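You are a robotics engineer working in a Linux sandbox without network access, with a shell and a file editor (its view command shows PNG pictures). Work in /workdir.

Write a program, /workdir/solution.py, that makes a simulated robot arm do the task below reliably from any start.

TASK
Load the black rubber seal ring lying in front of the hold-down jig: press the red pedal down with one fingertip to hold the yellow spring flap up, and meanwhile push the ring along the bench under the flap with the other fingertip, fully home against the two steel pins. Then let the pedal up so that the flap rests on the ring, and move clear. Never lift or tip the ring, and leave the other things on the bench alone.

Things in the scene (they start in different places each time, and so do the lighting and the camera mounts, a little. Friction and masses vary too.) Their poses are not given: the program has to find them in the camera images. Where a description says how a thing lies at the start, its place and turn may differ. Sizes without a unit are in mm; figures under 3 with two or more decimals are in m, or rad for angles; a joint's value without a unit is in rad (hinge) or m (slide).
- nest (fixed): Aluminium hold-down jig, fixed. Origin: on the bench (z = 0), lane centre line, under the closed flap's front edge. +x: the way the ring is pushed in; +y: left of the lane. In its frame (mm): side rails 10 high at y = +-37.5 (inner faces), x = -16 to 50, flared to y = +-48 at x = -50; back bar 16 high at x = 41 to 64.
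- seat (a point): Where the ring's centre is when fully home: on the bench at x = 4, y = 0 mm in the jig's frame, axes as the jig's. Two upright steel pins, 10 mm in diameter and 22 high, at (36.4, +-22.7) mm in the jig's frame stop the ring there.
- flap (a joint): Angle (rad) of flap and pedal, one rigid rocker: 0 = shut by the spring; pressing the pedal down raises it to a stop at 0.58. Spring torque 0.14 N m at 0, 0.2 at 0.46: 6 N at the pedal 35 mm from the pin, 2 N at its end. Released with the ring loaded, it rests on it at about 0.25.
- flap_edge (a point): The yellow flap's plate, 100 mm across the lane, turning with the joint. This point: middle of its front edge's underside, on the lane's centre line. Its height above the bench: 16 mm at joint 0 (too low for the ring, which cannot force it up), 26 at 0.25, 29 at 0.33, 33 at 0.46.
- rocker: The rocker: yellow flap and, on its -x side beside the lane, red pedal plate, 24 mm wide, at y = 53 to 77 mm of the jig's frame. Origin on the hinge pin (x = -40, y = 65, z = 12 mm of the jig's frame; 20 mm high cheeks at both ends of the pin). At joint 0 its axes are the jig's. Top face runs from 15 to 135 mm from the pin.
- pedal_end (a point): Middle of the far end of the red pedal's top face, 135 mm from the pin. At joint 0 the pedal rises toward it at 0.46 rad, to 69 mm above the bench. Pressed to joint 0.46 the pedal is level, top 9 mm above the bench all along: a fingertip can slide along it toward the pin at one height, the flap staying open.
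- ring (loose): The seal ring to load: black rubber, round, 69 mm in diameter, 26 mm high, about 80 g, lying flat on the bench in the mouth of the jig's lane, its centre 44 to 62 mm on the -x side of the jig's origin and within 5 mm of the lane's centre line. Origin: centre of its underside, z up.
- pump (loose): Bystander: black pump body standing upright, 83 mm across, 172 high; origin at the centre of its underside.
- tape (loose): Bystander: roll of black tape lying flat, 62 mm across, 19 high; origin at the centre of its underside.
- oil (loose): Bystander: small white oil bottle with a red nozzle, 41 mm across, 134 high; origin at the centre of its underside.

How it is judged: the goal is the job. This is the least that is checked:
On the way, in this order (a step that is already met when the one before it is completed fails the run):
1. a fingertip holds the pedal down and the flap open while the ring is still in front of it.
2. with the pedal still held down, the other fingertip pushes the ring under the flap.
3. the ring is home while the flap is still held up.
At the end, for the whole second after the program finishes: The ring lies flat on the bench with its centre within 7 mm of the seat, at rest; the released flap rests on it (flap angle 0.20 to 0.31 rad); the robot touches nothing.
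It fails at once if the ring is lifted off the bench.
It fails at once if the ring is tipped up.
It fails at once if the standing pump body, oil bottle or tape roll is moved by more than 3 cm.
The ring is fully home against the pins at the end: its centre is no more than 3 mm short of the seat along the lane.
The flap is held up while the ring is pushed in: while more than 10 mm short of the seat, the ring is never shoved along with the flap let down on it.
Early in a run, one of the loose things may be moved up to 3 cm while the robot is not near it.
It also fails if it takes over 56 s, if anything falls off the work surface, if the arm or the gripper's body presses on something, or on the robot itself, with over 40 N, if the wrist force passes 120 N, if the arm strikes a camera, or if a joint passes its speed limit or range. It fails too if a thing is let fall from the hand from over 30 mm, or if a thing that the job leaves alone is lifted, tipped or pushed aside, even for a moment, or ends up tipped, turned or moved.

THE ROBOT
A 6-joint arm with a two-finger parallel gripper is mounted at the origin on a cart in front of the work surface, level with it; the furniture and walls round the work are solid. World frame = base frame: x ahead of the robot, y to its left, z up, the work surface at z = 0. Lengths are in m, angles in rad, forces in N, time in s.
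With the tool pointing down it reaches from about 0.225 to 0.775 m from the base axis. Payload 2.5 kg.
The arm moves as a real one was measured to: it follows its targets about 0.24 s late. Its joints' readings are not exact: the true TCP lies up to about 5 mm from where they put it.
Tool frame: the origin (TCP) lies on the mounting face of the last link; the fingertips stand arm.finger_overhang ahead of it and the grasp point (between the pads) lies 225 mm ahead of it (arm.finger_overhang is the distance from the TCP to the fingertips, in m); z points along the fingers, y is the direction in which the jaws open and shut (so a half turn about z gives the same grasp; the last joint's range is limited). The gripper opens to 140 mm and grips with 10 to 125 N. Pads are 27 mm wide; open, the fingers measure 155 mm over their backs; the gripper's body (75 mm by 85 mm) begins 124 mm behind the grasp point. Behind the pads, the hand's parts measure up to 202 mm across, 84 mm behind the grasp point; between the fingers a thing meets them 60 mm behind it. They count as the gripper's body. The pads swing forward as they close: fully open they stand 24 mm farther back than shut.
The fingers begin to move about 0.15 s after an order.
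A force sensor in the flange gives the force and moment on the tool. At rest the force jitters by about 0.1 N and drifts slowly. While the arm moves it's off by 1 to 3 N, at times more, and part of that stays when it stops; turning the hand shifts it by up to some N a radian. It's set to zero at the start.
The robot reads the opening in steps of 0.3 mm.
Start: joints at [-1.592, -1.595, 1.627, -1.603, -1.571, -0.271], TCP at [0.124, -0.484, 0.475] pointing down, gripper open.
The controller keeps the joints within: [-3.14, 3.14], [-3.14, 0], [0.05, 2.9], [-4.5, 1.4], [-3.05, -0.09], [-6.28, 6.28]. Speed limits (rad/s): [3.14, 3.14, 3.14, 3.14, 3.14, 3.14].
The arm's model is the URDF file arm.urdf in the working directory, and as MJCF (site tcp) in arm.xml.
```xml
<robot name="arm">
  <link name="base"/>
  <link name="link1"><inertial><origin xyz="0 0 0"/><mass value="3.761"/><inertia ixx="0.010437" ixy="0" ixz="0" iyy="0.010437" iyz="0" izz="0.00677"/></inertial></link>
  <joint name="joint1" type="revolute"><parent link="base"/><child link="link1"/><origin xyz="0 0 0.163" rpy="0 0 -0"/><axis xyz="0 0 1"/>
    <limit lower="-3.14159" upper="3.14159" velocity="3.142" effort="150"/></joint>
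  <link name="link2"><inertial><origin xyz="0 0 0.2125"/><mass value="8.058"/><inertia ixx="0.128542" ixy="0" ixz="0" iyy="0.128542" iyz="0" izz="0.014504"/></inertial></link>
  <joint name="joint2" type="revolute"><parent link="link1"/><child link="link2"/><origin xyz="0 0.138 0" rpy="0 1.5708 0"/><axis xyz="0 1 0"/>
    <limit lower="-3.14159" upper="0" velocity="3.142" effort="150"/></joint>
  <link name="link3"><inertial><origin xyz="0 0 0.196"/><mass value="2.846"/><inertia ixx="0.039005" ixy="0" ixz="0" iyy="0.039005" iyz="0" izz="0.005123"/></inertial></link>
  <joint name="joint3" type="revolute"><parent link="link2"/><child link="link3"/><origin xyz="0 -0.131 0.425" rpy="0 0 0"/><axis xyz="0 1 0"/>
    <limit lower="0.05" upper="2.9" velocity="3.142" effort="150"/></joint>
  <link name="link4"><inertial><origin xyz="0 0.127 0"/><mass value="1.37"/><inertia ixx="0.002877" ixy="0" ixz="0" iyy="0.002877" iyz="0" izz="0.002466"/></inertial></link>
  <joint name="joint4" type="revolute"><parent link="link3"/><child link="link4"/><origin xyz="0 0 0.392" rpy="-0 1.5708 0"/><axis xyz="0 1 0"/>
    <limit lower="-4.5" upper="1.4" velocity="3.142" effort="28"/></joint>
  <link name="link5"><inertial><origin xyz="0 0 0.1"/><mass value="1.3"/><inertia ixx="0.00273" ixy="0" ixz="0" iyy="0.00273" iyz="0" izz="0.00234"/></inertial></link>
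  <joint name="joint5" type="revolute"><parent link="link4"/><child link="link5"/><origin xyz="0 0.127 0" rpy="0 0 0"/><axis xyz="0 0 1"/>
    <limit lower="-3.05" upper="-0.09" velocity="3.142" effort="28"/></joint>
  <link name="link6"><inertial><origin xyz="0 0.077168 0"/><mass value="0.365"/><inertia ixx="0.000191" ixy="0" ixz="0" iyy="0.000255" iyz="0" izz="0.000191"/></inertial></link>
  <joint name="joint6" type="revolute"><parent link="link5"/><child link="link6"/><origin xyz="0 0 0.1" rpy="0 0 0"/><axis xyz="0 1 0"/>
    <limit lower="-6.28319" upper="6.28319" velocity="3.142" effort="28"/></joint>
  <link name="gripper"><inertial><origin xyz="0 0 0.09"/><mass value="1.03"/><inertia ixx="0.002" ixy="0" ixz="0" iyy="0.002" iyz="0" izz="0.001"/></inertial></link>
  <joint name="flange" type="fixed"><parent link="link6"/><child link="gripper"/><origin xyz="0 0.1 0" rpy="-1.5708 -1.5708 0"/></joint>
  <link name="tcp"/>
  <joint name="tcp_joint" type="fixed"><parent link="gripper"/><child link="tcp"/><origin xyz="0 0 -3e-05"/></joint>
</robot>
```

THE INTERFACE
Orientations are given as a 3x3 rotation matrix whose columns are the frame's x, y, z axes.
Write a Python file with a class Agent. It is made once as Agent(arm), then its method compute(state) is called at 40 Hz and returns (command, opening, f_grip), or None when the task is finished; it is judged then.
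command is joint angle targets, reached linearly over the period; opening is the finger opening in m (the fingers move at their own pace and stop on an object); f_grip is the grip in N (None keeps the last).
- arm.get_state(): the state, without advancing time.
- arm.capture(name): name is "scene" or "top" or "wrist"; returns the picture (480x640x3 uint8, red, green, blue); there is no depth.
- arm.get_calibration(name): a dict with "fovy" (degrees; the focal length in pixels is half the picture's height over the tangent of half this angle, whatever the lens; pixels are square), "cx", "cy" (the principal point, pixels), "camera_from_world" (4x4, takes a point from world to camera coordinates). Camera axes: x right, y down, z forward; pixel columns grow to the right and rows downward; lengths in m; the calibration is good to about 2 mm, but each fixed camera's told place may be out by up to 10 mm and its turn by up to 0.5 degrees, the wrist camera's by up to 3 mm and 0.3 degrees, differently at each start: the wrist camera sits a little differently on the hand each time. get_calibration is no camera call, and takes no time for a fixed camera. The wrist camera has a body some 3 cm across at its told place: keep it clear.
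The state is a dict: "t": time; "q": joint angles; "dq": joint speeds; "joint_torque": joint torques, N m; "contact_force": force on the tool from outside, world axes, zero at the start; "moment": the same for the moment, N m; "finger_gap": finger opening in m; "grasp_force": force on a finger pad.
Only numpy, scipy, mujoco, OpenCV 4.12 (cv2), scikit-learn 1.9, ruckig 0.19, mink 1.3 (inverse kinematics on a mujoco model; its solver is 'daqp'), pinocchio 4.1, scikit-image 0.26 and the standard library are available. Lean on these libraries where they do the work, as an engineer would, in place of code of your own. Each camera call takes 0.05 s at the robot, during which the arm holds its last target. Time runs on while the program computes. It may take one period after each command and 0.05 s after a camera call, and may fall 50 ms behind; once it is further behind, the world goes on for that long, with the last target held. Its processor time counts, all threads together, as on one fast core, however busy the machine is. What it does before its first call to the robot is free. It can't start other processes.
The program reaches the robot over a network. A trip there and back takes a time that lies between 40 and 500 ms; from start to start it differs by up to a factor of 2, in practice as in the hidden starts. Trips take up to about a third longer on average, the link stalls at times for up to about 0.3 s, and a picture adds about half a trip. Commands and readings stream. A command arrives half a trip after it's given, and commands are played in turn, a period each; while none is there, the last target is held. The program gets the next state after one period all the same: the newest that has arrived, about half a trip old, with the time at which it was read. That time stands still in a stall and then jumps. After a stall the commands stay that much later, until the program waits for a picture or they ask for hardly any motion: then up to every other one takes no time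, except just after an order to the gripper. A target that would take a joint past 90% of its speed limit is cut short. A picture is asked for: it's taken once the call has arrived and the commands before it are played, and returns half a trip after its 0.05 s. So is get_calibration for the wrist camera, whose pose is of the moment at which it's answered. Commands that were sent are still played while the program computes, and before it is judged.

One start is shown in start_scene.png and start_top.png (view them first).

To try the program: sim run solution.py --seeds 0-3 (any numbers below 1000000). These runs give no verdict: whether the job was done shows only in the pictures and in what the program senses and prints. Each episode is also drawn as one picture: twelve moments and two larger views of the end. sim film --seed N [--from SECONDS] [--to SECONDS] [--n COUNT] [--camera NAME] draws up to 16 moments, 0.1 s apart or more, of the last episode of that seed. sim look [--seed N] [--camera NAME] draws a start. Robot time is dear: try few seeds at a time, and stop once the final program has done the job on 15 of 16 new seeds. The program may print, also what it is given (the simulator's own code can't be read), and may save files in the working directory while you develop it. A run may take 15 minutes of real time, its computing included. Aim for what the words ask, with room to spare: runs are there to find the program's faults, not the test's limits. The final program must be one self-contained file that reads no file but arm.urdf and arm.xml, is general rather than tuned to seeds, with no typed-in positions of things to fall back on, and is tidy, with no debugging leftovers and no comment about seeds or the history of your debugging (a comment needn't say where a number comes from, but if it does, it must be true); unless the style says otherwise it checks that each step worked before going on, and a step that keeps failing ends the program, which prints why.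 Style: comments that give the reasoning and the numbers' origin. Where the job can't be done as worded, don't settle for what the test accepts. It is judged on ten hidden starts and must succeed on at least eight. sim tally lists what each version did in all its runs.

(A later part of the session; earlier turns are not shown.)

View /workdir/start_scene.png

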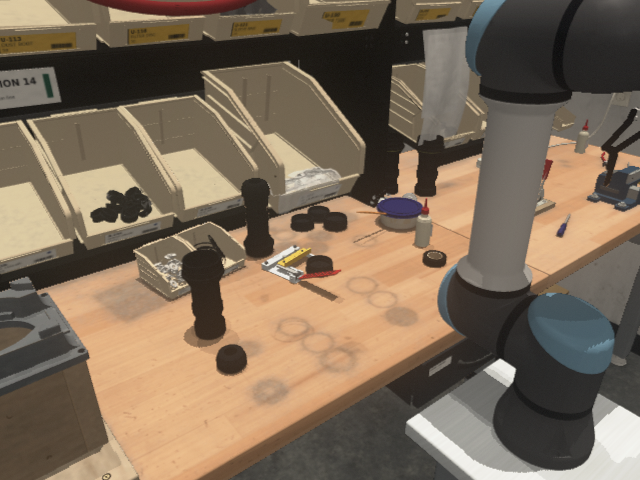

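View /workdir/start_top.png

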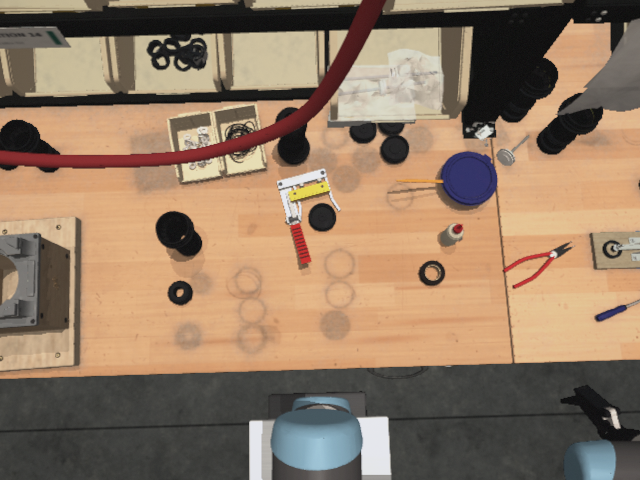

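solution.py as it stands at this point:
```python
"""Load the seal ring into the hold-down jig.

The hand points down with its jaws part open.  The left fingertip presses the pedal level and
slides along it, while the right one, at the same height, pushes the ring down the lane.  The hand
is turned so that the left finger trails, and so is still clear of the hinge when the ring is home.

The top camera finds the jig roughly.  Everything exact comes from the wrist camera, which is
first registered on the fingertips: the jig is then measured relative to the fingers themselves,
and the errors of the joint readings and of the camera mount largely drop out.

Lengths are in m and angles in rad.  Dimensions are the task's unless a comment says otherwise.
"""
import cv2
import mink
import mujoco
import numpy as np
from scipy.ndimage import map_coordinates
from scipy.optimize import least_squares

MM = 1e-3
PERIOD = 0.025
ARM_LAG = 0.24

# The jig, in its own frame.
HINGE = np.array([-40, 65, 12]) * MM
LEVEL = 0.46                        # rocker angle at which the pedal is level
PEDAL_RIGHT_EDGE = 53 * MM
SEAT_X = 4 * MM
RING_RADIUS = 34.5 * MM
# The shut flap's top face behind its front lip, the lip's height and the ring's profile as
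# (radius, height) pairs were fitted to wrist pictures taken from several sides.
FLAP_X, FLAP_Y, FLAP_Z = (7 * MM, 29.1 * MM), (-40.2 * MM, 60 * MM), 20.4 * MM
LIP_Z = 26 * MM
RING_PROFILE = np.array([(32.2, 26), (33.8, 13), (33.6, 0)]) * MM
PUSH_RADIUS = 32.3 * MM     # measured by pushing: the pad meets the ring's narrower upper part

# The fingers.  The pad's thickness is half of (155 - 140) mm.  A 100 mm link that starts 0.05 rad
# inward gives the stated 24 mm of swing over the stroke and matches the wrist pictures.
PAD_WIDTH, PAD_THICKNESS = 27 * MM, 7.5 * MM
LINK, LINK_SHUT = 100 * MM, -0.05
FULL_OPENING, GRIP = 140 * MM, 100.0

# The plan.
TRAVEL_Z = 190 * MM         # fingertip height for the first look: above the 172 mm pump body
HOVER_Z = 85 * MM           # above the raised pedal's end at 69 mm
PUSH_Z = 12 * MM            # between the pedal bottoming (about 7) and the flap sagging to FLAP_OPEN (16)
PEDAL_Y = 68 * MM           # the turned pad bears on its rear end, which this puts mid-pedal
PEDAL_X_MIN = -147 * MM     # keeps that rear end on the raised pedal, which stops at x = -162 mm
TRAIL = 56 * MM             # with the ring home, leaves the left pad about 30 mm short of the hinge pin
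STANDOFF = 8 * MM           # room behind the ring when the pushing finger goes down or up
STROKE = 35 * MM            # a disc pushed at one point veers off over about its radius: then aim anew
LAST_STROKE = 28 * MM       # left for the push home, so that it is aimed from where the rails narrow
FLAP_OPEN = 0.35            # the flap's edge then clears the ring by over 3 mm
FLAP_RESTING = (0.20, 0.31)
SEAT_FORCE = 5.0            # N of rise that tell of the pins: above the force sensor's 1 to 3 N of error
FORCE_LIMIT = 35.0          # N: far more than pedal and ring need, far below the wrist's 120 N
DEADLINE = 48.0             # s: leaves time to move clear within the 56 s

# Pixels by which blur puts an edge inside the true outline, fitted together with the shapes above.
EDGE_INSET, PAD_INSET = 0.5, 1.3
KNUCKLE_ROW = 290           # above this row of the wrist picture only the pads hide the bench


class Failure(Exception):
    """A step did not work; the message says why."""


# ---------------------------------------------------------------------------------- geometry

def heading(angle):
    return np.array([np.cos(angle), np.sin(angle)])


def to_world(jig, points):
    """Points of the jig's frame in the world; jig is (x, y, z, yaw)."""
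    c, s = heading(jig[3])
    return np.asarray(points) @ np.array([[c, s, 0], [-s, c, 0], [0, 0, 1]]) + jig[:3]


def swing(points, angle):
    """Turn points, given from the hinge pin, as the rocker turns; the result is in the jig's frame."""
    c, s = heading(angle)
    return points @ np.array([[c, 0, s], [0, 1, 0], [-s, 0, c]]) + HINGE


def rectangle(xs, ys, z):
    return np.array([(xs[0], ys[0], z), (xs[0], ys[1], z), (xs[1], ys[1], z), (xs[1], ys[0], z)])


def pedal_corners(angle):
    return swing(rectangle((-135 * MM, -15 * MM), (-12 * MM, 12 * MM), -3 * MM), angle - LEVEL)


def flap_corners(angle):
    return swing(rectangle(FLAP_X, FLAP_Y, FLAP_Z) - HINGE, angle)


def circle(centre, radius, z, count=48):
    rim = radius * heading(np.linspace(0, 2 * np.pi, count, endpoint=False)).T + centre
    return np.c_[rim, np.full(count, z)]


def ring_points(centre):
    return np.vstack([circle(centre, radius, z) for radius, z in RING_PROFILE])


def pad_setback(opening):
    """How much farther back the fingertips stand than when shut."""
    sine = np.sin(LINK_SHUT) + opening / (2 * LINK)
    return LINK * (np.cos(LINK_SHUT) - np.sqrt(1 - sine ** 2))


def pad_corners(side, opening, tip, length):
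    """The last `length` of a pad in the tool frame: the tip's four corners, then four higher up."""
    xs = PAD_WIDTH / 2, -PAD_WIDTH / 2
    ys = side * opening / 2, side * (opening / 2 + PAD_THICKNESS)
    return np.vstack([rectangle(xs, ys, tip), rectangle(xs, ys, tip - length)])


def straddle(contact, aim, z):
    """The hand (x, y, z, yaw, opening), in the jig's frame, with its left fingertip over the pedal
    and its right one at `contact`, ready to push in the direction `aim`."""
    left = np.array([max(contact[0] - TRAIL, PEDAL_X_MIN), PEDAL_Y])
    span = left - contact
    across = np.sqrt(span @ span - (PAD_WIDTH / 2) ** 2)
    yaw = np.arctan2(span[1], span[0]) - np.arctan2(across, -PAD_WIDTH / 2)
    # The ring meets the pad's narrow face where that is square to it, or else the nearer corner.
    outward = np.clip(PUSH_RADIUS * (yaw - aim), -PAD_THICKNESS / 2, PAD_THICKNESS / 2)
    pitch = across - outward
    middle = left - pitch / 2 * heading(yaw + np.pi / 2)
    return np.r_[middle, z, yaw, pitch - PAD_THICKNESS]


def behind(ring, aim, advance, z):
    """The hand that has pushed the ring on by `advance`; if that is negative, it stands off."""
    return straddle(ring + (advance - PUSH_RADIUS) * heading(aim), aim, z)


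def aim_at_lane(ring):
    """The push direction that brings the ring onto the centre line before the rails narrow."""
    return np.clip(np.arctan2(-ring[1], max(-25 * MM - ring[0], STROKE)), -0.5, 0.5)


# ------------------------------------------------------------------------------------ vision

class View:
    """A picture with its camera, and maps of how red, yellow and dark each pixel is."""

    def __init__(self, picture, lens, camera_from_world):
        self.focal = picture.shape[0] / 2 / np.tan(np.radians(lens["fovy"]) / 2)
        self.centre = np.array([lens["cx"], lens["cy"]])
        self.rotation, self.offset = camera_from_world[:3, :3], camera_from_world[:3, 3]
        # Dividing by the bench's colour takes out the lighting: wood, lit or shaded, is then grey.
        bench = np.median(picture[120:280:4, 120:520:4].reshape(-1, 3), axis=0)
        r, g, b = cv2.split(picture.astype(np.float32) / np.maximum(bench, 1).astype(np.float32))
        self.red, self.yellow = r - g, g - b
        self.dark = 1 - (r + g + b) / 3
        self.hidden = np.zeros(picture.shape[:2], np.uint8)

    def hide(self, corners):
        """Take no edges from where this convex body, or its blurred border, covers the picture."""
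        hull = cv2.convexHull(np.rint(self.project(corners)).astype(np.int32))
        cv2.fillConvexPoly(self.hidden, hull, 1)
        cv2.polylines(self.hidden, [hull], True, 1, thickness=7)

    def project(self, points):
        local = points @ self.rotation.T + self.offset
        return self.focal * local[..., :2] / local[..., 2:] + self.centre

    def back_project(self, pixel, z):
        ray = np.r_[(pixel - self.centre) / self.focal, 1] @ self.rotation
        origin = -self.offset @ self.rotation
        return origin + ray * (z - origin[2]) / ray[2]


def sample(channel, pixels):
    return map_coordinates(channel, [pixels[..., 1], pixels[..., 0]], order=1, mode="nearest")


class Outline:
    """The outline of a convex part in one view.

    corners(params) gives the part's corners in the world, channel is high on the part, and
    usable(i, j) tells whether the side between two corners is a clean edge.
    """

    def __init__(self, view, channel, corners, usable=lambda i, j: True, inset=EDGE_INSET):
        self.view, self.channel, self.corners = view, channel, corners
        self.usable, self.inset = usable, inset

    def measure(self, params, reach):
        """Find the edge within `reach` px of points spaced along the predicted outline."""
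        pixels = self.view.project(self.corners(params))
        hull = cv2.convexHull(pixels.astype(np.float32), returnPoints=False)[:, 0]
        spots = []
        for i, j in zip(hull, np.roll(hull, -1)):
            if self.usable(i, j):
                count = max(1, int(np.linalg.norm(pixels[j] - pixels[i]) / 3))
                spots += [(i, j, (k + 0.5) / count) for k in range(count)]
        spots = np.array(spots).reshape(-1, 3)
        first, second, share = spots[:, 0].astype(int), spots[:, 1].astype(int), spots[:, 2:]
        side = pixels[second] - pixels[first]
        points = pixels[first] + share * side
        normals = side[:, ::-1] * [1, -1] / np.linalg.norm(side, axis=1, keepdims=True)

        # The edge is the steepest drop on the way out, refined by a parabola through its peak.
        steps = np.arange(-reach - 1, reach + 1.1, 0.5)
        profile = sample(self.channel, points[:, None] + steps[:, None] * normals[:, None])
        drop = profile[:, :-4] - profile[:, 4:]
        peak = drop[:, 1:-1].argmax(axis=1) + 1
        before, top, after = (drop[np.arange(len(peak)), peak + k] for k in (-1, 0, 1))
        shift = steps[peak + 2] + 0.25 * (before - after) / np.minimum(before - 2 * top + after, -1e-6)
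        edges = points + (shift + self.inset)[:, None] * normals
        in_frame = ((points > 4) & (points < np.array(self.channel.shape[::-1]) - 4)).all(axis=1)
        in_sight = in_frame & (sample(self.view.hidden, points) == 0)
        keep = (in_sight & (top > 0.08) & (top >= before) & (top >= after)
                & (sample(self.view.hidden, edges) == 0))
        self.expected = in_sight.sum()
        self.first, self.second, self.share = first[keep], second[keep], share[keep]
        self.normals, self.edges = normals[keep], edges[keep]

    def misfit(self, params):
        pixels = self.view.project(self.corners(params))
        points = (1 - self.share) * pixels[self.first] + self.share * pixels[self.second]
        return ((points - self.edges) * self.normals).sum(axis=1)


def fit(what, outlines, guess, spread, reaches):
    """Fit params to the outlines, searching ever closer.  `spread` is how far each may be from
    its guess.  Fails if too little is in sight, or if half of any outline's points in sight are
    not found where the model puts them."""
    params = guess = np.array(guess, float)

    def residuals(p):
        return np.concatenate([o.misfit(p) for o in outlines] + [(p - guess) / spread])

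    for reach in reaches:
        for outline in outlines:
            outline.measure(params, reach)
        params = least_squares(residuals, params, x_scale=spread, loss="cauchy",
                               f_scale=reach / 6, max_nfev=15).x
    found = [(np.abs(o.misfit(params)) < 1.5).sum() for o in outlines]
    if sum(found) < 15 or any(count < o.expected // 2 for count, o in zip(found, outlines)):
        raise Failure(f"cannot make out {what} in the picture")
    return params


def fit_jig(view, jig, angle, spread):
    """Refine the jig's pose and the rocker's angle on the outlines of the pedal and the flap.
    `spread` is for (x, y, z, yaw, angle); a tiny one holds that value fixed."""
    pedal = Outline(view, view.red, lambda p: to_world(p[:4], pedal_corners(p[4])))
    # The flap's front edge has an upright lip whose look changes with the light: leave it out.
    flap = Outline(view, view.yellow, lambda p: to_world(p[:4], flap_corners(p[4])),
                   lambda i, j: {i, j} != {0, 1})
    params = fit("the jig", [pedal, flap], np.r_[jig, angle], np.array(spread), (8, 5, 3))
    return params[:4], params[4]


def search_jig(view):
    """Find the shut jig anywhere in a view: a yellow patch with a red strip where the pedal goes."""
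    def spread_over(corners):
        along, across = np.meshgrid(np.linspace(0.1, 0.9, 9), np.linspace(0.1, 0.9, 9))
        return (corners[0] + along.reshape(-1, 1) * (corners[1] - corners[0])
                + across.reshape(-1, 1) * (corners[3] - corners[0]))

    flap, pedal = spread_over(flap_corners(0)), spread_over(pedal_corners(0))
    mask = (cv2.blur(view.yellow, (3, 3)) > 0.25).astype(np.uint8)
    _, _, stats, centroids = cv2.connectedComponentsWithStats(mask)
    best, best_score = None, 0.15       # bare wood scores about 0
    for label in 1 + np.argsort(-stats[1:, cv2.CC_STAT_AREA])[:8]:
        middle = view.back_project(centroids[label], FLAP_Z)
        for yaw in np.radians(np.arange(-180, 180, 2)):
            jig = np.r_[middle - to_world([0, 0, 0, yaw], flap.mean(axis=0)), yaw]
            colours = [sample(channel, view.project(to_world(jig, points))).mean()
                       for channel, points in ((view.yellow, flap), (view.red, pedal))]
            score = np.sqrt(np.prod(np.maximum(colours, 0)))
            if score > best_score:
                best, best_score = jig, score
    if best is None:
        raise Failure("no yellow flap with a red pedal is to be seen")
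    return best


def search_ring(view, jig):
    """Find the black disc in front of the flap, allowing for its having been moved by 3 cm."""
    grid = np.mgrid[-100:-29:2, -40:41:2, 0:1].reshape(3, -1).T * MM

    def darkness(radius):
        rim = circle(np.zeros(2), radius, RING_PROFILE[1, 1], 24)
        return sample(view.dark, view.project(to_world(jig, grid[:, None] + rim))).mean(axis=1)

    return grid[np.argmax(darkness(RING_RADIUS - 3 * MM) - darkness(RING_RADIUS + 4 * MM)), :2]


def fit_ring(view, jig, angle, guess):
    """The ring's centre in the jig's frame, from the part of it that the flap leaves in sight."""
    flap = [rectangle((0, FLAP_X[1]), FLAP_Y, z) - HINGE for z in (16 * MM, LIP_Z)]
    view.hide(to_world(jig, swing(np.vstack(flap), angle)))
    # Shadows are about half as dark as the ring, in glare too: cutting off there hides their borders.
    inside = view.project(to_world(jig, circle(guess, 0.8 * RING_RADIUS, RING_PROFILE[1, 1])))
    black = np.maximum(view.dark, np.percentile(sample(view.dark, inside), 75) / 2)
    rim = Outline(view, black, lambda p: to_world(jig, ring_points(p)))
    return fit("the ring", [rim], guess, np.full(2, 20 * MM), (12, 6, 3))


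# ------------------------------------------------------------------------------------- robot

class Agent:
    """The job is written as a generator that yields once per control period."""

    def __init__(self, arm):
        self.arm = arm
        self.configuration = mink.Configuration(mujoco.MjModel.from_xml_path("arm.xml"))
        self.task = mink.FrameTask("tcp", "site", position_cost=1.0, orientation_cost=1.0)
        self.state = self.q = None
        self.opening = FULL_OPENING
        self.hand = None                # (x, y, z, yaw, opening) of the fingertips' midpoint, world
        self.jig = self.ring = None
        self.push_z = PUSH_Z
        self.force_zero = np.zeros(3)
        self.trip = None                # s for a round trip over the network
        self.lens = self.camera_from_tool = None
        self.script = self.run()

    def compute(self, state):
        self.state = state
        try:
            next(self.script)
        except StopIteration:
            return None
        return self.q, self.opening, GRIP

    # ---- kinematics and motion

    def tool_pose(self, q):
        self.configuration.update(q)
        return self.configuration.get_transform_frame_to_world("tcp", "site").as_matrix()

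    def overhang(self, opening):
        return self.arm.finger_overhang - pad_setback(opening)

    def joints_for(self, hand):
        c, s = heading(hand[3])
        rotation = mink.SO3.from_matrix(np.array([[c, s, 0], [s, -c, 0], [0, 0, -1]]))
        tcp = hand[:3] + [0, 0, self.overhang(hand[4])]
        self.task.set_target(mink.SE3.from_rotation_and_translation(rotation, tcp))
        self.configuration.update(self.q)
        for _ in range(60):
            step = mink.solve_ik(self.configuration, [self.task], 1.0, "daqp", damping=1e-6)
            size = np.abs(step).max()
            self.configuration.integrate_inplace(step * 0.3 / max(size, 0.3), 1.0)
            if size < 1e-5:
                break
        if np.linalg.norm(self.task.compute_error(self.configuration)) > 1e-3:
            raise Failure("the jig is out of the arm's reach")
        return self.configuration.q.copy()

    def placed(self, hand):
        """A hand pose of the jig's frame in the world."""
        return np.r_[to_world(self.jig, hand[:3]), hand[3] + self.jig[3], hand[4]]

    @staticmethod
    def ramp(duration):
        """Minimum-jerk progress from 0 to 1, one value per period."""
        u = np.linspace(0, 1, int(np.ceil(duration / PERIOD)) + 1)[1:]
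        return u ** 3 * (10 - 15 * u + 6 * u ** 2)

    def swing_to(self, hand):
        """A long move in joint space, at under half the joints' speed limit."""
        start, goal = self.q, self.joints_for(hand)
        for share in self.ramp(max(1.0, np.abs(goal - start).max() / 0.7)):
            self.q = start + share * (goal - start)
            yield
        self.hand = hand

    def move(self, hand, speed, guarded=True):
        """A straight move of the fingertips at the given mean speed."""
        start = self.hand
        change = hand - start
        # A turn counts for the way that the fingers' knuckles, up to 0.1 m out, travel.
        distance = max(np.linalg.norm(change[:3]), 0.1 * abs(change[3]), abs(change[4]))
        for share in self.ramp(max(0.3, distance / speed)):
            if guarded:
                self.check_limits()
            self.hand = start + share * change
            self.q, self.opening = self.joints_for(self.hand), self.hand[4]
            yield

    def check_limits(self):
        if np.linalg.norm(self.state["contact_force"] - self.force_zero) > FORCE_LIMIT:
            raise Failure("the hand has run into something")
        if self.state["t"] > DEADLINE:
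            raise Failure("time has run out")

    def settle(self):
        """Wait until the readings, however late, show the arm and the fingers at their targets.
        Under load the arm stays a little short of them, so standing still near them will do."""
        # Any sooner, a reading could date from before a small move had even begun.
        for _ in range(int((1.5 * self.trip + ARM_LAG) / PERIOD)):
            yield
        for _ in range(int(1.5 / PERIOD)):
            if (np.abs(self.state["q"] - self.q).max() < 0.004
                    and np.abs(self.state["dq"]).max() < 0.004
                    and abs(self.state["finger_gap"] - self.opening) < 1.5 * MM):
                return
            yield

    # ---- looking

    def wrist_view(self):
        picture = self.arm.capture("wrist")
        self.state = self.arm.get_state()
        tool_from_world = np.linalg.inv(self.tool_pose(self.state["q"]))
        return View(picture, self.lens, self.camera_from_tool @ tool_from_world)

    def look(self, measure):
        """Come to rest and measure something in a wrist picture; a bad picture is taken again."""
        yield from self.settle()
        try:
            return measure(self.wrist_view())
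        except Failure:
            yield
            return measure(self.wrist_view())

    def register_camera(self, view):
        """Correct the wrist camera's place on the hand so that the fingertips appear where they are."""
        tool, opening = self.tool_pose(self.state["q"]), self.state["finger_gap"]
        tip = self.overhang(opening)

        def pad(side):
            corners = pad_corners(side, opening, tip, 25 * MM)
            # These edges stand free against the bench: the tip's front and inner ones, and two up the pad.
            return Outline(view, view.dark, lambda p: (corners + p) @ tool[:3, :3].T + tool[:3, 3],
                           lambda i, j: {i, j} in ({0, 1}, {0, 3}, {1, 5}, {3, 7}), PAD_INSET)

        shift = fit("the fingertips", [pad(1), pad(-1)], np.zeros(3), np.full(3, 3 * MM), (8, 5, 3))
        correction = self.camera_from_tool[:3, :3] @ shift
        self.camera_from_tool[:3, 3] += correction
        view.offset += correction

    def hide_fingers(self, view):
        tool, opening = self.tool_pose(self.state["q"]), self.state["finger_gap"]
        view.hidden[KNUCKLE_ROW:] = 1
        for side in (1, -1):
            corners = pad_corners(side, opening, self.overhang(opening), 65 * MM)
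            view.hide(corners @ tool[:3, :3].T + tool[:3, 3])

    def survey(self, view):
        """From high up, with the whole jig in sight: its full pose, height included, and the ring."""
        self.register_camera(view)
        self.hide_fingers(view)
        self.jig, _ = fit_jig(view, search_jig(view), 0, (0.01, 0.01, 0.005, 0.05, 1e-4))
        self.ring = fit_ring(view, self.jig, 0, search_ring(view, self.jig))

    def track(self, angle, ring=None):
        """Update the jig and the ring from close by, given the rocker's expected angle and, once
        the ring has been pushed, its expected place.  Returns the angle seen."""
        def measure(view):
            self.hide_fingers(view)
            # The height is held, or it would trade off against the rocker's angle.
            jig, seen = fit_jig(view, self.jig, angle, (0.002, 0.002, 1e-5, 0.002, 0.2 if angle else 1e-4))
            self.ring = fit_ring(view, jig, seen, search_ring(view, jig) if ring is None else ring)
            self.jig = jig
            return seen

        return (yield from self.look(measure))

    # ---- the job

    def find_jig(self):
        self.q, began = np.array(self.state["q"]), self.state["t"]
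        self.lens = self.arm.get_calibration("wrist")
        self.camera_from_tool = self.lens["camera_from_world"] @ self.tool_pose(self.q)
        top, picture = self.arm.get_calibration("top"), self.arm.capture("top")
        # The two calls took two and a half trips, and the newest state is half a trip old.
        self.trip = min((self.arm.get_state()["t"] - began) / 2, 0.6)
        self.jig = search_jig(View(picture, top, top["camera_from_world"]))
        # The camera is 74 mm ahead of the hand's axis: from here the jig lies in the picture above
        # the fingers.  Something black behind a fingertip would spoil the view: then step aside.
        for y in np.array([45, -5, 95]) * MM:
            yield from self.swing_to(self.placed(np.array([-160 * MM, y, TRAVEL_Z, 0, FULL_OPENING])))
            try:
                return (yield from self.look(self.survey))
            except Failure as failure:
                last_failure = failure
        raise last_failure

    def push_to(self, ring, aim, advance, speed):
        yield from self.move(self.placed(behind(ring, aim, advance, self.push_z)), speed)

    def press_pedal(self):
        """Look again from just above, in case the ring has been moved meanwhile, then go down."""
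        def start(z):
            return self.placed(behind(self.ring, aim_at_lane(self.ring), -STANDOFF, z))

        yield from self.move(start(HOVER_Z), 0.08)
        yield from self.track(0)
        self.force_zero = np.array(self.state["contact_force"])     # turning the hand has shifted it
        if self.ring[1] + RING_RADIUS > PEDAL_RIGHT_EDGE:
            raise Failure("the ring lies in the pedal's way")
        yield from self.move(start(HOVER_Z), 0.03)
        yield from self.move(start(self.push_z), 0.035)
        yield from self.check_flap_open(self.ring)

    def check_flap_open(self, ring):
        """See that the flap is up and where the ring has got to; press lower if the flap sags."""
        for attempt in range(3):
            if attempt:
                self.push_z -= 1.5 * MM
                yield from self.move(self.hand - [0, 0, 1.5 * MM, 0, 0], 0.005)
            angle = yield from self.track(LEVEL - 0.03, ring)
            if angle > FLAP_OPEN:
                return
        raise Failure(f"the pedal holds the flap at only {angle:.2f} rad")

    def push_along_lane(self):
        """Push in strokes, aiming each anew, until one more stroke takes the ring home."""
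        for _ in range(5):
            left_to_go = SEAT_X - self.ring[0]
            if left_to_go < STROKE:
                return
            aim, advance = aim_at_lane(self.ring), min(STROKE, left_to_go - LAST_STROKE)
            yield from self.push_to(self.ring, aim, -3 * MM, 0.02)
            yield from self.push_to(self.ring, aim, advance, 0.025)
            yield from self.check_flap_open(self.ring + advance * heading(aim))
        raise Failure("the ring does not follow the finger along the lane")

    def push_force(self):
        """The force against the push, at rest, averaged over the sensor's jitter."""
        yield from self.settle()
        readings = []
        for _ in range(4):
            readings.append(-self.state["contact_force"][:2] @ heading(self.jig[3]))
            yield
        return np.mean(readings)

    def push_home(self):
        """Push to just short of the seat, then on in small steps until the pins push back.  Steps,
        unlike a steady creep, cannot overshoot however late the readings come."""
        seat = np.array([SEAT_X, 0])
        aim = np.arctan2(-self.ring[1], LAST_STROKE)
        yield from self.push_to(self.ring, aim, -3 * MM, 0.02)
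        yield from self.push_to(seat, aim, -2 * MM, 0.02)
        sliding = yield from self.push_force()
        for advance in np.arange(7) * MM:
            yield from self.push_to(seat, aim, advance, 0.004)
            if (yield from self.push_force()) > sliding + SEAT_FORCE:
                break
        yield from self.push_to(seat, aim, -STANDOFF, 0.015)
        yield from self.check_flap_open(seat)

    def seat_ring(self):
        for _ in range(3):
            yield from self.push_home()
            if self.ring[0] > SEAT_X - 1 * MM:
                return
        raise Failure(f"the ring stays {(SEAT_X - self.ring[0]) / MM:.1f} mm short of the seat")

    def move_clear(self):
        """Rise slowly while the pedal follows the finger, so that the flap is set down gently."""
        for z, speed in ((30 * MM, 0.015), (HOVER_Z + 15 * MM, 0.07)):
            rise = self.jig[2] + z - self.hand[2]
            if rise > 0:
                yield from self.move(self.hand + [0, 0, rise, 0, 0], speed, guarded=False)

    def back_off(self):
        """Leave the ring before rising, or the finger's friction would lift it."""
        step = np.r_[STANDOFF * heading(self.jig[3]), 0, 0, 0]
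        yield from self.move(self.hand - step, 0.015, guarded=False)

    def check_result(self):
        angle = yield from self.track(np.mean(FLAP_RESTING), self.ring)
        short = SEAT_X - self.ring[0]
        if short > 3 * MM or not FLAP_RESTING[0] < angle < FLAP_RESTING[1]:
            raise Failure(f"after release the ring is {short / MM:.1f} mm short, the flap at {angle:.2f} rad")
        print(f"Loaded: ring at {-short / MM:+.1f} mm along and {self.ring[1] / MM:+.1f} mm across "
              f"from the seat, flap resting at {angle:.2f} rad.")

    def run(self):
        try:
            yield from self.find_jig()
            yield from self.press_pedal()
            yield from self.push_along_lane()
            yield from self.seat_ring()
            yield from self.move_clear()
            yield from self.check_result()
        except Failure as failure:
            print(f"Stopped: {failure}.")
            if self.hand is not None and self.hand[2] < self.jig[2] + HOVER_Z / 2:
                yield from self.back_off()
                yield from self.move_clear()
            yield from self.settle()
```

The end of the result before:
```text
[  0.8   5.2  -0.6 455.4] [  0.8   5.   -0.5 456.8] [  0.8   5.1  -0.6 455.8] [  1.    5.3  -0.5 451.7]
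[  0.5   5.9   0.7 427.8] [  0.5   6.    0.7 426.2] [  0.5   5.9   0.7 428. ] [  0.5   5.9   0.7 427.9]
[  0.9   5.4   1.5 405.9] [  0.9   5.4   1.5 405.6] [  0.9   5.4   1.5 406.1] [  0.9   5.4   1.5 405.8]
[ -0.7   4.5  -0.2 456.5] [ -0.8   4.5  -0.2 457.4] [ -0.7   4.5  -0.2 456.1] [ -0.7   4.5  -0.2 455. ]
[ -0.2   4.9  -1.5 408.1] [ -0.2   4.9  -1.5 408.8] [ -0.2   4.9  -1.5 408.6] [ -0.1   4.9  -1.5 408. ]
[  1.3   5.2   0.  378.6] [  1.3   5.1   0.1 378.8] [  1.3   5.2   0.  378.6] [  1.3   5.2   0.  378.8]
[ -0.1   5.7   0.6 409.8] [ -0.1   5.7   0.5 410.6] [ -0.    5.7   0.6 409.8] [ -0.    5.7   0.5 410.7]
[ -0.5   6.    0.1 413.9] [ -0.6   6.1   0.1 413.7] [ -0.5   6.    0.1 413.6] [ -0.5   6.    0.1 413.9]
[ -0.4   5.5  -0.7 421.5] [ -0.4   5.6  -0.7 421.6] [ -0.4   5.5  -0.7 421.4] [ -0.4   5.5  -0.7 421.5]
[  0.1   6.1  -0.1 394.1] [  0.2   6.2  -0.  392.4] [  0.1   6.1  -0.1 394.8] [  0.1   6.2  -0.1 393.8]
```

```bash
cd /workdir; sim run solution.py --seeds 100-115 | grep -v "^  printed\|drawn" | sed 's/(forces smoothed.*limit)//' | paste - - -; ls -t pics | head -3
```

```text
seed 100: ran (23.43 s, 0.11 s of it while the program computed)	  peaks : {'wrist_N': 14.96, 'joint_speed': 0.4}	    Loaded: ring at +1.6 mm along and -0.5 mm across from the seat, flap resting at 0.24 rad.
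seed 101: ran (22.81 s, 0.07 s of it while the program computed)	  peaks : {'wrist_N': 16.1, 'joint_speed': 0.4}	    Loaded: ring at +1.3 mm along and -1.6 mm across from the seat, flap resting at 0.25 rad.
seed 102: ran (23.09 s, 0.06 s of it while the program computed)	  peaks : {'wrist_N': 14.05, 'joint_speed': 0.4}	    Loaded: ring at +2.1 mm along and -0.9 mm across from the seat, flap resting at 0.25 rad.
seed 103: ran (22.17 s, 0.07 s of it while the program computed)	  peaks : {'wrist_N': 14.2, 'joint_speed': 0.38}	    Loaded: ring at +1.6 mm along and -0.4 mm across from the seat, flap resting at 0.25 rad.
seed 104: ran (22.0 s, 0.05 s of it while the program computed)	  peaks : {'wrist_N': 11.55, 'joint_speed': 0.4}	    Loaded: ring at +0.7 mm along and -2.2 mm across from the seat, flap resting at 0.25 rad.
seed 105: ran (23.57 s, 0.05 s of it while the program computed)	  peaks : {'wrist_N': 16.17, 'joint_speed': 0.39}	    Loaded: ring at +1.7 mm along and -2.0 mm across from the seat, flap resting at 0.24 rad.
seed 106: ran (23.92 s, 0.06 s of it while the program computed)	  peaks : {'wrist_N': 13.68, 'joint_speed': 0.39}	    Loaded: ring at +1.9 mm along and +1.4 mm across from the seat, flap resting at 0.25 rad.
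seed 107: ran (23.16 s, 0.06 s of it while the program computed)	  peaks : {'wrist_N': 14.22, 'joint_speed': 0.4}	    Loaded: ring at +2.4 mm along and +0.9 mm across from the seat, flap resting at 0.23 rad.
seed 108: ran (23.09 s, 0.05 s of it while the program computed)	  peaks : {'wrist_N': 14.51, 'joint_speed': 0.39}	    Loaded: ring at +1.8 mm along and -0.8 mm across from the seat, flap resting at 0.25 rad.
seed 109: ran (23.97 s, 0.05 s of it while the program computed)	  peaks : {'wrist_N': 17.77, 'joint_speed': 0.4}	    Loaded: ring at +2.8 mm along and -0.3 mm across from the seat, flap resting at 0.25 rad.
seed 110: ran (21.9 s, 0.05 s of it while the program computed)	  peaks : {'wrist_N': 14.05, 'joint_speed': 0.4}	    Loaded: ring at -0.7 mm along and -3.0 mm across from the seat, flap resting at 0.24 rad.
seed 111: ran (21.12 s, 0.1 s of it while the program computed)	  peaks : {'wrist_N': 11.2, 'joint_speed': 0.39}	    Loaded: ring at +1.2 mm along and -0.4 mm across from the seat, flap resting at 0.25 rad.
seed 112: ran (24.49 s, 0.05 s of it while the program computed)	  peaks : {'wrist_N': 11.66, 'joint_speed': 0.4}	    Loaded: ring at +3.5 mm along and +0.3 mm across from the seat, flap resting at 0.24 rad.
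seed 113: ran (21.95 s, 0.05 s of it while the program computed)	  peaks : {'wrist_N': 15.61, 'joint_speed': 0.39}	    Loaded: ring at +1.3 mm along and +0.8 mm across from the seat, flap resting at 0.25 rad.
seed 114: ran (21.68 s, 0.07 s of it while the program computed)	  peaks : {'wrist_N': 11.07, 'joint_speed': 0.39}	    Loaded: ring at +3.0 mm along and -0.4 mm across from the seat, flap resting at 0.24 rad.
seed 115: ran (23.36 s, 0.06 s of it while the program computed)	  peaks : {'wrist_N': 16.62, 'joint_speed': 0.4}	    Loaded: ring at +2.2 mm along and -0.8 mm across from the seat, flap resting at 0.24 rad.
16 run		
film_36_115.png
film_36_114.png
film_36_113.png
```

View /workdir/pics/film_36_110.png

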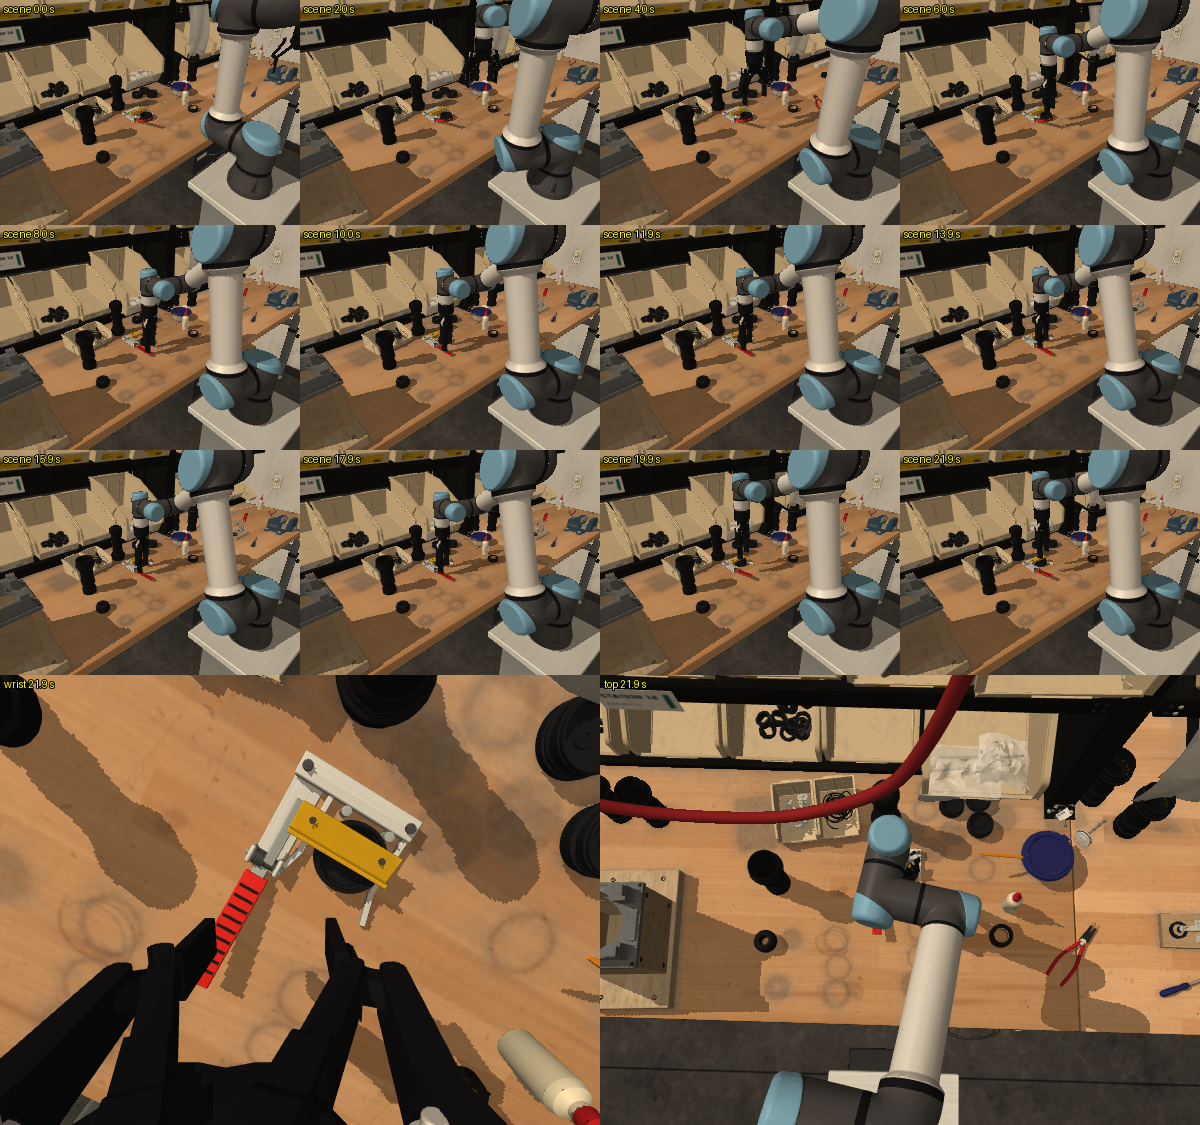

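```bash
cd /workdir; python3 - <<'E'
s=open('solution.py').read()
def rep(a,b):
    global s
    assert s.count(a)==1,a
    s=s.replace(a,b)
def between(a,b,new):
    global s
    i=s.index(a);j=s.index(b,i);s=s[:i]+new+s[j:]
between("LAST_STROKE =","FLAP_OPEN =",'''# The ring is brought onto the centre line before the rails narrow, and again just short of the
# pins: rubber that meets one pin first sticks there rather than slide over to the other.
STOPS = (-24 * MM, -4 * MM)
''')
between("def aim_at_lane","# ------------------------------------------------------------------------------------ vision",'''def aim_at_lane(ring, x):
    """The push direction that brings the ring onto the centre line at x, kept shallow enough for
    the pushing finger to stay between the rails."""
    return np.clip(np.arctan2(-ring[1], max(x - ring[0], 5 * MM)), -0.45, 0.45)


''')
rep("aim_at_lane(self.ring), -STANDOFF","aim_at_lane(self.ring, STOPS[0]), -STANDOFF")
between("    def push_along_lane","    def push_force",'''    def push_along_lane(self, stop):
        """Push in strokes, aiming each anew, until the ring has all but reached x = stop."""
        for _ in range(5):
            left_to_go = stop - self.ring[0]
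            if left_to_go < 4 * MM:
                return
            aim, advance = aim_at_lane(self.ring, stop), min(STROKE, left_to_go)
            yield from self.push_to(self.ring, aim, -3 * MM, 0.02)
            yield from self.push_to(self.ring, aim, advance, 0.025)
            # Let go, so that moving round the ring to the next aim does not drag it.
            yield from self.push_to(self.ring, aim, advance - 3 * MM, 0.01)
            yield from self.check_flap_open(self.ring + advance * heading(aim))
        raise Failure("the ring does not follow the finger along the lane")

''')
rep("aim = np.arctan2(-self.ring[1], LAST_STROKE)","aim = aim_at_lane(self.ring, SEAT_X)")
rep("self.push_to(seat, aim, -2 * MM, 0.02)","self.push_to(seat, aim, -2 * MM, 0.01)")
rep("            yield from self.push_along_lane()\n","            for stop in STOPS:\n                yield from self.push_along_lane(stop)\n")
between("    def seat_ring","    def move_clear",'''    def seat_ring(self):
        for _ in range(3):
            yield from self.push_home()
            # Against both pins the ring is on the centre line; on one alone it is off it and short.
            if self.ring[0] > SEAT_X - 0.5 * MM and abs(self.ring[1]) < 2 * MM:
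                return
        raise Failure(f"the ring stays {np.hypot(*(self.ring - [SEAT_X, 0])) / MM:.1f} mm off the seat")

''')
open('solution.py','w').write(s)
E
cat solution.py dev/wrap.py > dev/w.py; for s in 110 104 105 106; do sim run dev/w.py --seeds $s | grep -v "drawn\|1 run\|printed"; done
```

```text
seed 110: ran (26.79 s, 0.12 s of it while the program computed)
  peaks (forces smoothed over 0.04 s; joint_speed as a share of its limit): {'wrist_N': 13.04, 'joint_speed': 0.4}
    fing [-1.69  0.36 -0.2 ] [(31, 31), (35, 35)] jig [659.78  -4.7    1.25  28.84  -0.  ] [(94, 94), (52, 52)] ring [-57.56   3.58] [(52, 52)]
    jig [658.82  -5.43   1.25  27.32  -0.  ] [(94, 94), (64, 64)] ring [-56.86   4.18] [(52, 52)]
    jig [658.25  -5.17   1.25  29.76 417.15] [(97, 93), (101, 101)] ring [-56.61   4.31] [(100, 100)]
    jig [658.29  -5.89   1.25  29.7  399.64] [(63, 58), (94, 94)] ring [-25.33  -1.36] [(62, 62)]
    jig [658.3   -6.34   1.25  29.85 376.08] [(41, 37), (91, 91)] ring [-5.09 -1.37] [(40, 38)]
    F3.5 F3.3 F3.8 F4.1 F3.6 F5.6 F10.3 jig [658.38  -6.45   1.25  30.29 367.55] [(39, 34), (92, 91)] ring [6.69 1.18] [(59, 56)]
    jig [659.2   -6.69   1.25  29.77 238.7 ] [(52, 52), (61, 61)] ring [6.78 0.82] [(31, 30)]
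    Loaded: ring at +2.8 mm along and +0.8 mm across from the seat, flap resting at 0.24 rad.
    trip 0.10 top ring [-54.   2.] dev/r_206518.pkl
seed 104: ran (24.96 s, 0.12 s of it while the program computed)
  peaks (forces smoothed over 0.04 s; joint_speed as a share of its limit): {'wrist_N': 13.18, 'joint_speed': 0.4}
    fing [-1.47 -0.31  1.05] [(31, 31), (35, 35)] jig [ 643.07    8.42    1.47 -195.53   -0.  ] [(94, 94), (52, 52)] ring [-55.13   2.75] [(52, 52)]
    jig [ 642.21    7.79    1.47 -197.4     0.  ] [(94, 94), (64, 64)] ring [-54.51   3.22] [(52, 52)]
    jig [ 641.8     8.25    1.47 -195.54  428.89] [(98, 98), (101, 101)] ring [-54.64   3.3 ] [(100, 100)]
    jig [ 641.54    7.65    1.47 -195.1   404.29] [(62, 62), (94, 94)] ring [-25.45  -0.66] [(60, 60)]
    jig [ 641.55    7.15    1.47 -194.92  382.23] [(41, 39), (91, 91)] ring [-5.82 -0.81] [(38, 38)]
    F3.5 F3.8 F3.8 F3.7 F6.2 F10.7 jig [ 641.53    7.08    1.47 -194.39  377.7 ] [(38, 37), (90, 89)] ring [ 5.48 -0.47] [(59, 59)]
    jig [ 642.27    6.68    1.47 -194.64  252.21] [(53, 52), (61, 61)] ring [ 5.49 -0.65] [(30, 29)]
    Loaded: ring at +1.5 mm along and -0.7 mm across from the seat, flap resting at 0.25 rad.
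    trip 0.10 top ring [-52.   4.] dev/r_333777.pkl
seed 105: ran (25.23 s, 0.12 s of it while the program computed)
  peaks (forces smoothed over 0.04 s; joint_speed as a share of its limit): {'wrist_N': 11.39, 'joint_speed': 0.39}
    fing [0.47 3.1  0.6 ] [(31, 31), (34, 32)] jig [638.54  94.82   0.17  37.02  -0.  ] [(93, 93), (51, 51)] ring [-54.39  -2.71] [(52, 52)]
    jig [637.13  93.96   0.17  36.38  -0.  ] [(96, 96), (65, 65)] ring [-54.05  -2.44] [(52, 52)]
    jig [636.77  94.17   0.17  36.58 431.7 ] [(101, 98), (105, 105)] ring [-54.24  -2.37] [(100, 100)]
    jig [636.75  93.33   0.17  36.44 416.15] [(65, 65), (96, 96)] ring [-24.66  -2.19] [(60, 59)]
    jig [636.78  92.8    0.17  36.42 398.35] [(42, 41), (92, 91)] ring [-5.14 -1.18] [(43, 40)]
    F3.4 F3.8 F3.6 F3.8 F5.2 F9.0 jig [636.91  92.72   0.17  36.49 396.81] [(40, 40), (92, 92)] ring [ 6.24 -0.37] [(59, 54)]
    jig [637.39  92.52   0.17  36.39 240.76] [(53, 53), (61, 61)] ring [ 6.61 -0.52] [(31, 29)]
    Loaded: ring at +2.6 mm along and -0.5 mm across from the seat, flap resting at 0.24 rad.
    trip 0.08 top ring [-52.  -4.] dev/r_567523.pkl
seed 106: ran (26.08 s, 0.12 s of it while the program computed)
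  peaks (forces smoothed over 0.04 s; joint_speed as a share of its limit): {'wrist_N': 14.88, 'joint_speed': 0.39}
    fing [0.26 0.44 0.51] [(31, 31), (35, 35)] jig [660.72 -37.4    1.35   6.4   -0.  ] [(94, 94), (52, 52)] ring [-44.26  -3.64] [(52, 52)]
    jig [659.78 -38.21   1.35   5.85  -0.  ] [(91, 91), (65, 65)] ring [-43.73  -3.23] [(52, 52)]
    jig [659.37 -38.24   1.35   6.43 407.45] [(91, 87), (103, 103)] ring [-43.62  -2.93] [(100, 100)]
    jig [659.58 -38.65   1.35   6.43 397.31] [(65, 64), (96, 96)] ring [-25.79  -0.13] [(59, 59)]
    jig [659.92 -38.98   1.35   6.03 377.11] [(43, 42), (91, 91)] ring [-6.02  0.56] [(39, 39)]
    F2.1 F2.6 F2.6 F3.5 F6.5 F5.9 F11.1 jig [660.07 -39.03   1.35   6.15 374.59] [(40, 40), (91, 90)] ring [5.66 1.58] [(60, 59)]
    jig [660.41 -39.19   1.35   6.02 246.48] [(53, 53), (61, 61)] ring [5.62 1.33] [(29, 29)]
    Loaded: ring at +1.6 mm along and +1.3 mm across from the seat, flap resting at 0.25 rad.
    trip 0.10 top ring [-42.  -4.] dev/r_217200.pkl
```

```bash
cd /workdir; sed -i 's/^PUSH_Z = 12 \* MM /PUSH_Z = 11 * MM /' solution.py; sim run solution.py --seeds 200-215 | grep -v "^  printed\|drawn" | sed 's/(forces smoothed.*limit)//' | paste - - -; sim tally; ls -t pics | head -1; sim film --seed 207 --from 6 --to 25 --n 12 --camera wrist
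```

```text
seed 200: ran (26.38 s, 0.06 s of it while the program computed)	  peaks : {'wrist_N': 13.37, 'joint_speed': 0.4}	    Loaded: ring at +2.8 mm along and -0.2 mm across from the seat, flap resting at 0.24 rad.
seed 201: ran (26.19 s, 0.05 s of it while the program computed)	  peaks : {'wrist_N': 14.05, 'joint_speed': 0.4}	    Loaded: ring at +2.9 mm along and +0.3 mm across from the seat, flap resting at 0.25 rad.
seed 202: ran (25.0 s, 0.05 s of it while the program computed)	  peaks : {'wrist_N': 12.52, 'joint_speed': 0.4}	    Loaded: ring at +0.9 mm along and -0.2 mm across from the seat, flap resting at 0.25 rad.
seed 203: ran (24.83 s, 0.05 s of it while the program computed)	  peaks : {'wrist_N': 11.81, 'joint_speed': 0.4}	    Loaded: ring at +1.1 mm along and -0.1 mm across from the seat, flap resting at 0.23 rad.
seed 204: ran (25.73 s, 0.05 s of it while the program computed)	  peaks : {'wrist_N': 15.79, 'joint_speed': 0.4}	    Loaded: ring at +3.0 mm along and +0.1 mm across from the seat, flap resting at 0.24 rad.
seed 205: ran (26.47 s, 0.05 s of it while the program computed)	  peaks : {'wrist_N': 15.82, 'joint_speed': 0.4}	    Loaded: ring at +2.7 mm along and +0.2 mm across from the seat, flap resting at 0.24 rad.
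seed 206: ran (24.69 s, 0.05 s of it while the program computed)	  peaks : {'wrist_N': 15.83, 'joint_speed': 0.4}	    Loaded: ring at +1.6 mm along and +0.7 mm across from the seat, flap resting at 0.25 rad.
seed 207: ran (26.12 s, 0.05 s of it while the program computed)	  peaks : {'wrist_N': 16.59, 'joint_speed': 0.4}	    Loaded: ring at +3.0 mm along and +0.4 mm across from the seat, flap resting at 0.24 rad.
seed 208: ran (24.87 s, 0.05 s of it while the program computed)	  peaks : {'wrist_N': 12.31, 'joint_speed': 0.4}	    Loaded: ring at +1.8 mm along and +0.7 mm across from the seat, flap resting at 0.24 rad.
seed 209: ran (26.07 s, 0.05 s of it while the program computed)	  peaks : {'wrist_N': 14.68, 'joint_speed': 0.37}	    Loaded: ring at +3.1 mm along and +1.2 mm across from the seat, flap resting at 0.24 rad.
seed 210: ran (25.81 s, 0.05 s of it while the program computed)	  peaks : {'wrist_N': 15.36, 'joint_speed': 0.4}	    Loaded: ring at +2.6 mm along and +1.3 mm across from the seat, flap resting at 0.24 rad.
seed 211: ran (26.19 s, 0.07 s of it while the program computed)	  peaks : {'wrist_N': 16.05, 'joint_speed': 0.4}	    Loaded: ring at +2.7 mm along and +0.2 mm across from the seat, flap resting at 0.25 rad.
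seed 212: ran (24.78 s, 0.06 s of it while the program computed)	  peaks : {'wrist_N': 14.97, 'joint_speed': 0.39}	    Loaded: ring at +1.6 mm along and +0.4 mm across from the seat, flap resting at 0.25 rad.
seed 213: ran (27.03 s, 0.05 s of it while the program computed)	  peaks : {'wrist_N': 17.72, 'joint_speed': 0.4}	    Loaded: ring at +2.9 mm along and +0.5 mm across from the seat, flap resting at 0.24 rad.
seed 214: ran (24.66 s, 0.07 s of it while the program computed)	  peaks : {'wrist_N': 13.86, 'joint_speed': 0.39}	    Loaded: ring at +1.6 mm along and -0.5 mm across from the seat, flap resting at 0.26 rad.
seed 215: ran (25.37 s, 0.07 s of it while the program computed)	  peaks : {'wrist_N': 14.58, 'joint_speed': 0.38}	    Loaded: ring at +2.0 mm along and -0.0 mm across from the seat, flap resting at 0.25 rad.
16 run		
versions 1-2: 4 runs
version 3, dev/w.py: 2 runs, on seeds 1-2; peak wrist force 40 N, highest fall 0 mm, largest shift of a thing to be left alone 0 mm
version 4, dev/w.py: 3 runs, on seeds 2-4; peak wrist force 18 N, highest fall 0 mm, largest shift of a thing to be left alone 0 mm
version 5, dev/w.py: 5 runs, on seeds 5-9; peak wrist force 17 N, highest fall 0 mm, largest shift of a thing to be left alone 0 mm
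version 6, dev/w.py: 1 runs, on seeds 10; peak wrist force 13 N, highest fall 0 mm, largest shift of a thing to be left alone 0 mm
version 7, dev/w.py: 1 runs, on seeds 11; peak wrist force 63 N, highest fall 0 mm, largest shift of a thing to be left alone 0 mm
version 8, dev/w.py: 1 runs, on seeds 12; peak wrist force 29 N, highest fall 0 mm, largest shift of a thing to be left alone 0 mm
version 9, dev/w.py: 1 runs, on seeds 13; peak wrist force 56 N, highest fall 0 mm, largest shift of a thing to be left alone 0 mm
version 10, dev/w.py: 1 runs, on seeds 10; peak wrist force 12 N, highest fall 0 mm, largest shift of a thing to be left alone 0 mm
version 11, dev/w.py: 1 runs, on seeds 12; peak wrist force 13 N, highest fall 0 mm, largest shift of a thing to be left alone 0 mm
version 12, solution.py: 16 runs, on seeds 100-115; peak wrist force 18 N, highest fall 0 mm, largest shift of a thing to be left alone 0 mm
version 13, dev/w.py: 4 runs, on seeds 104-106,110; peak wrist force 15 N, highest fall 0 mm, largest shift of a thing to be left alone 0 mm
version 14, solution.py as it stands: 16 runs, on seeds 200-215; peak wrist force 18 N, highest fall 0 mm, largest shift of a thing to be left alone 0 mm
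film_56_215.png
picture: /workdir/pics/part_1_207.png
```

View /workdir/pics/part_1_207.png

```bash
cd /workdir; rm -f m.png m0.png m1.png z.png z0.png z1.png o1 o2 o3 o4; grep -n "seed\|print\|open(" solution.py; sed -n 42,62p solution.py
```

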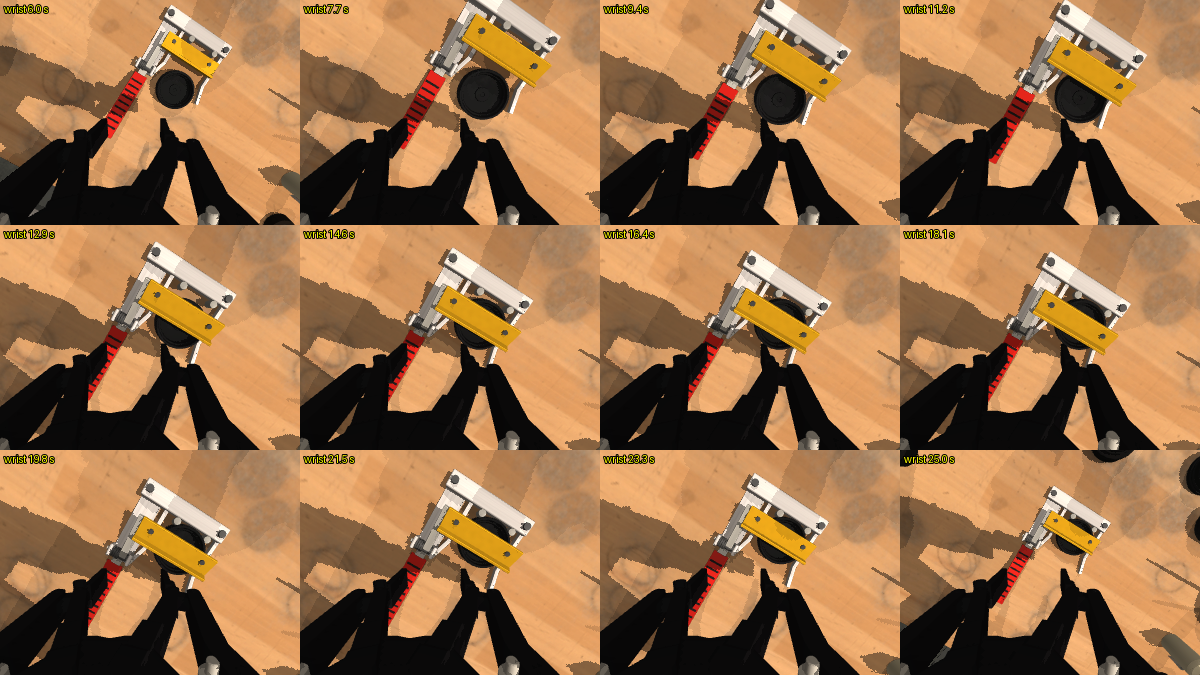

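```text
506:        yield from self.check_flap_open(self.ring)
508:    def check_flap_open(self, ring):
530:            yield from self.check_flap_open(self.ring + advance * heading(aim))
555:        yield from self.check_flap_open(seat)
582:        print(f"Loaded: ring at {-short / MM:+.1f} mm along and {self.ring[1] / MM:+.1f} mm across "
595:            print(f"Stopped: {failure}.")

# The plan.
TRAVEL_Z = 190 * MM         # fingertip height for the first look: above the 172 mm pump body
HOVER_Z = 85 * MM           # above the raised pedal's end at 69 mm
PUSH_Z = 11 * MM            # between the pedal bottoming (about 7) and the flap sagging to FLAP_OPEN (16)
PEDAL_Y = 68 * MM           # the turned pad bears on its rear end, which this puts mid-pedal
PEDAL_X_MIN = -147 * MM     # keeps that rear end on the raised pedal, which stops at x = -162 mm
TRAIL = 56 * MM             # with the ring home, leaves the left pad about 30 mm short of the hinge pin
STANDOFF = 8 * MM           # room behind the ring when the pushing finger goes down or up
STROKE = 35 * MM            # a disc pushed at one point veers off over about its radius: then aim anew
# The ring is brought onto the centre line before the rails narrow, and again just short of the
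# pins: rubber that meets one pin first sticks there rather than slide over to the other.
STOPS = (-24 * MM, -4 * MM)
FLAP_OPEN = 0.35            # the flap's edge then clears the ring by over 3 mm
FLAP_RESTING = (0.20, 0.31)
SEAT_FORCE = 5.0            # N of rise that tell of the pins: above the force sensor's 1 to 3 N of error
FORCE_LIMIT = 35.0          # N: far more than pedal and ring need, far below the wrist's 120 N
DEADLINE = 48.0             # s: leaves time to move clear within the 56 s

# Pixels by which blur puts an edge inside the true outline, fitted together with the shapes above.
EDGE_INSET, PAD_INSET = 0.5, 1.3
```

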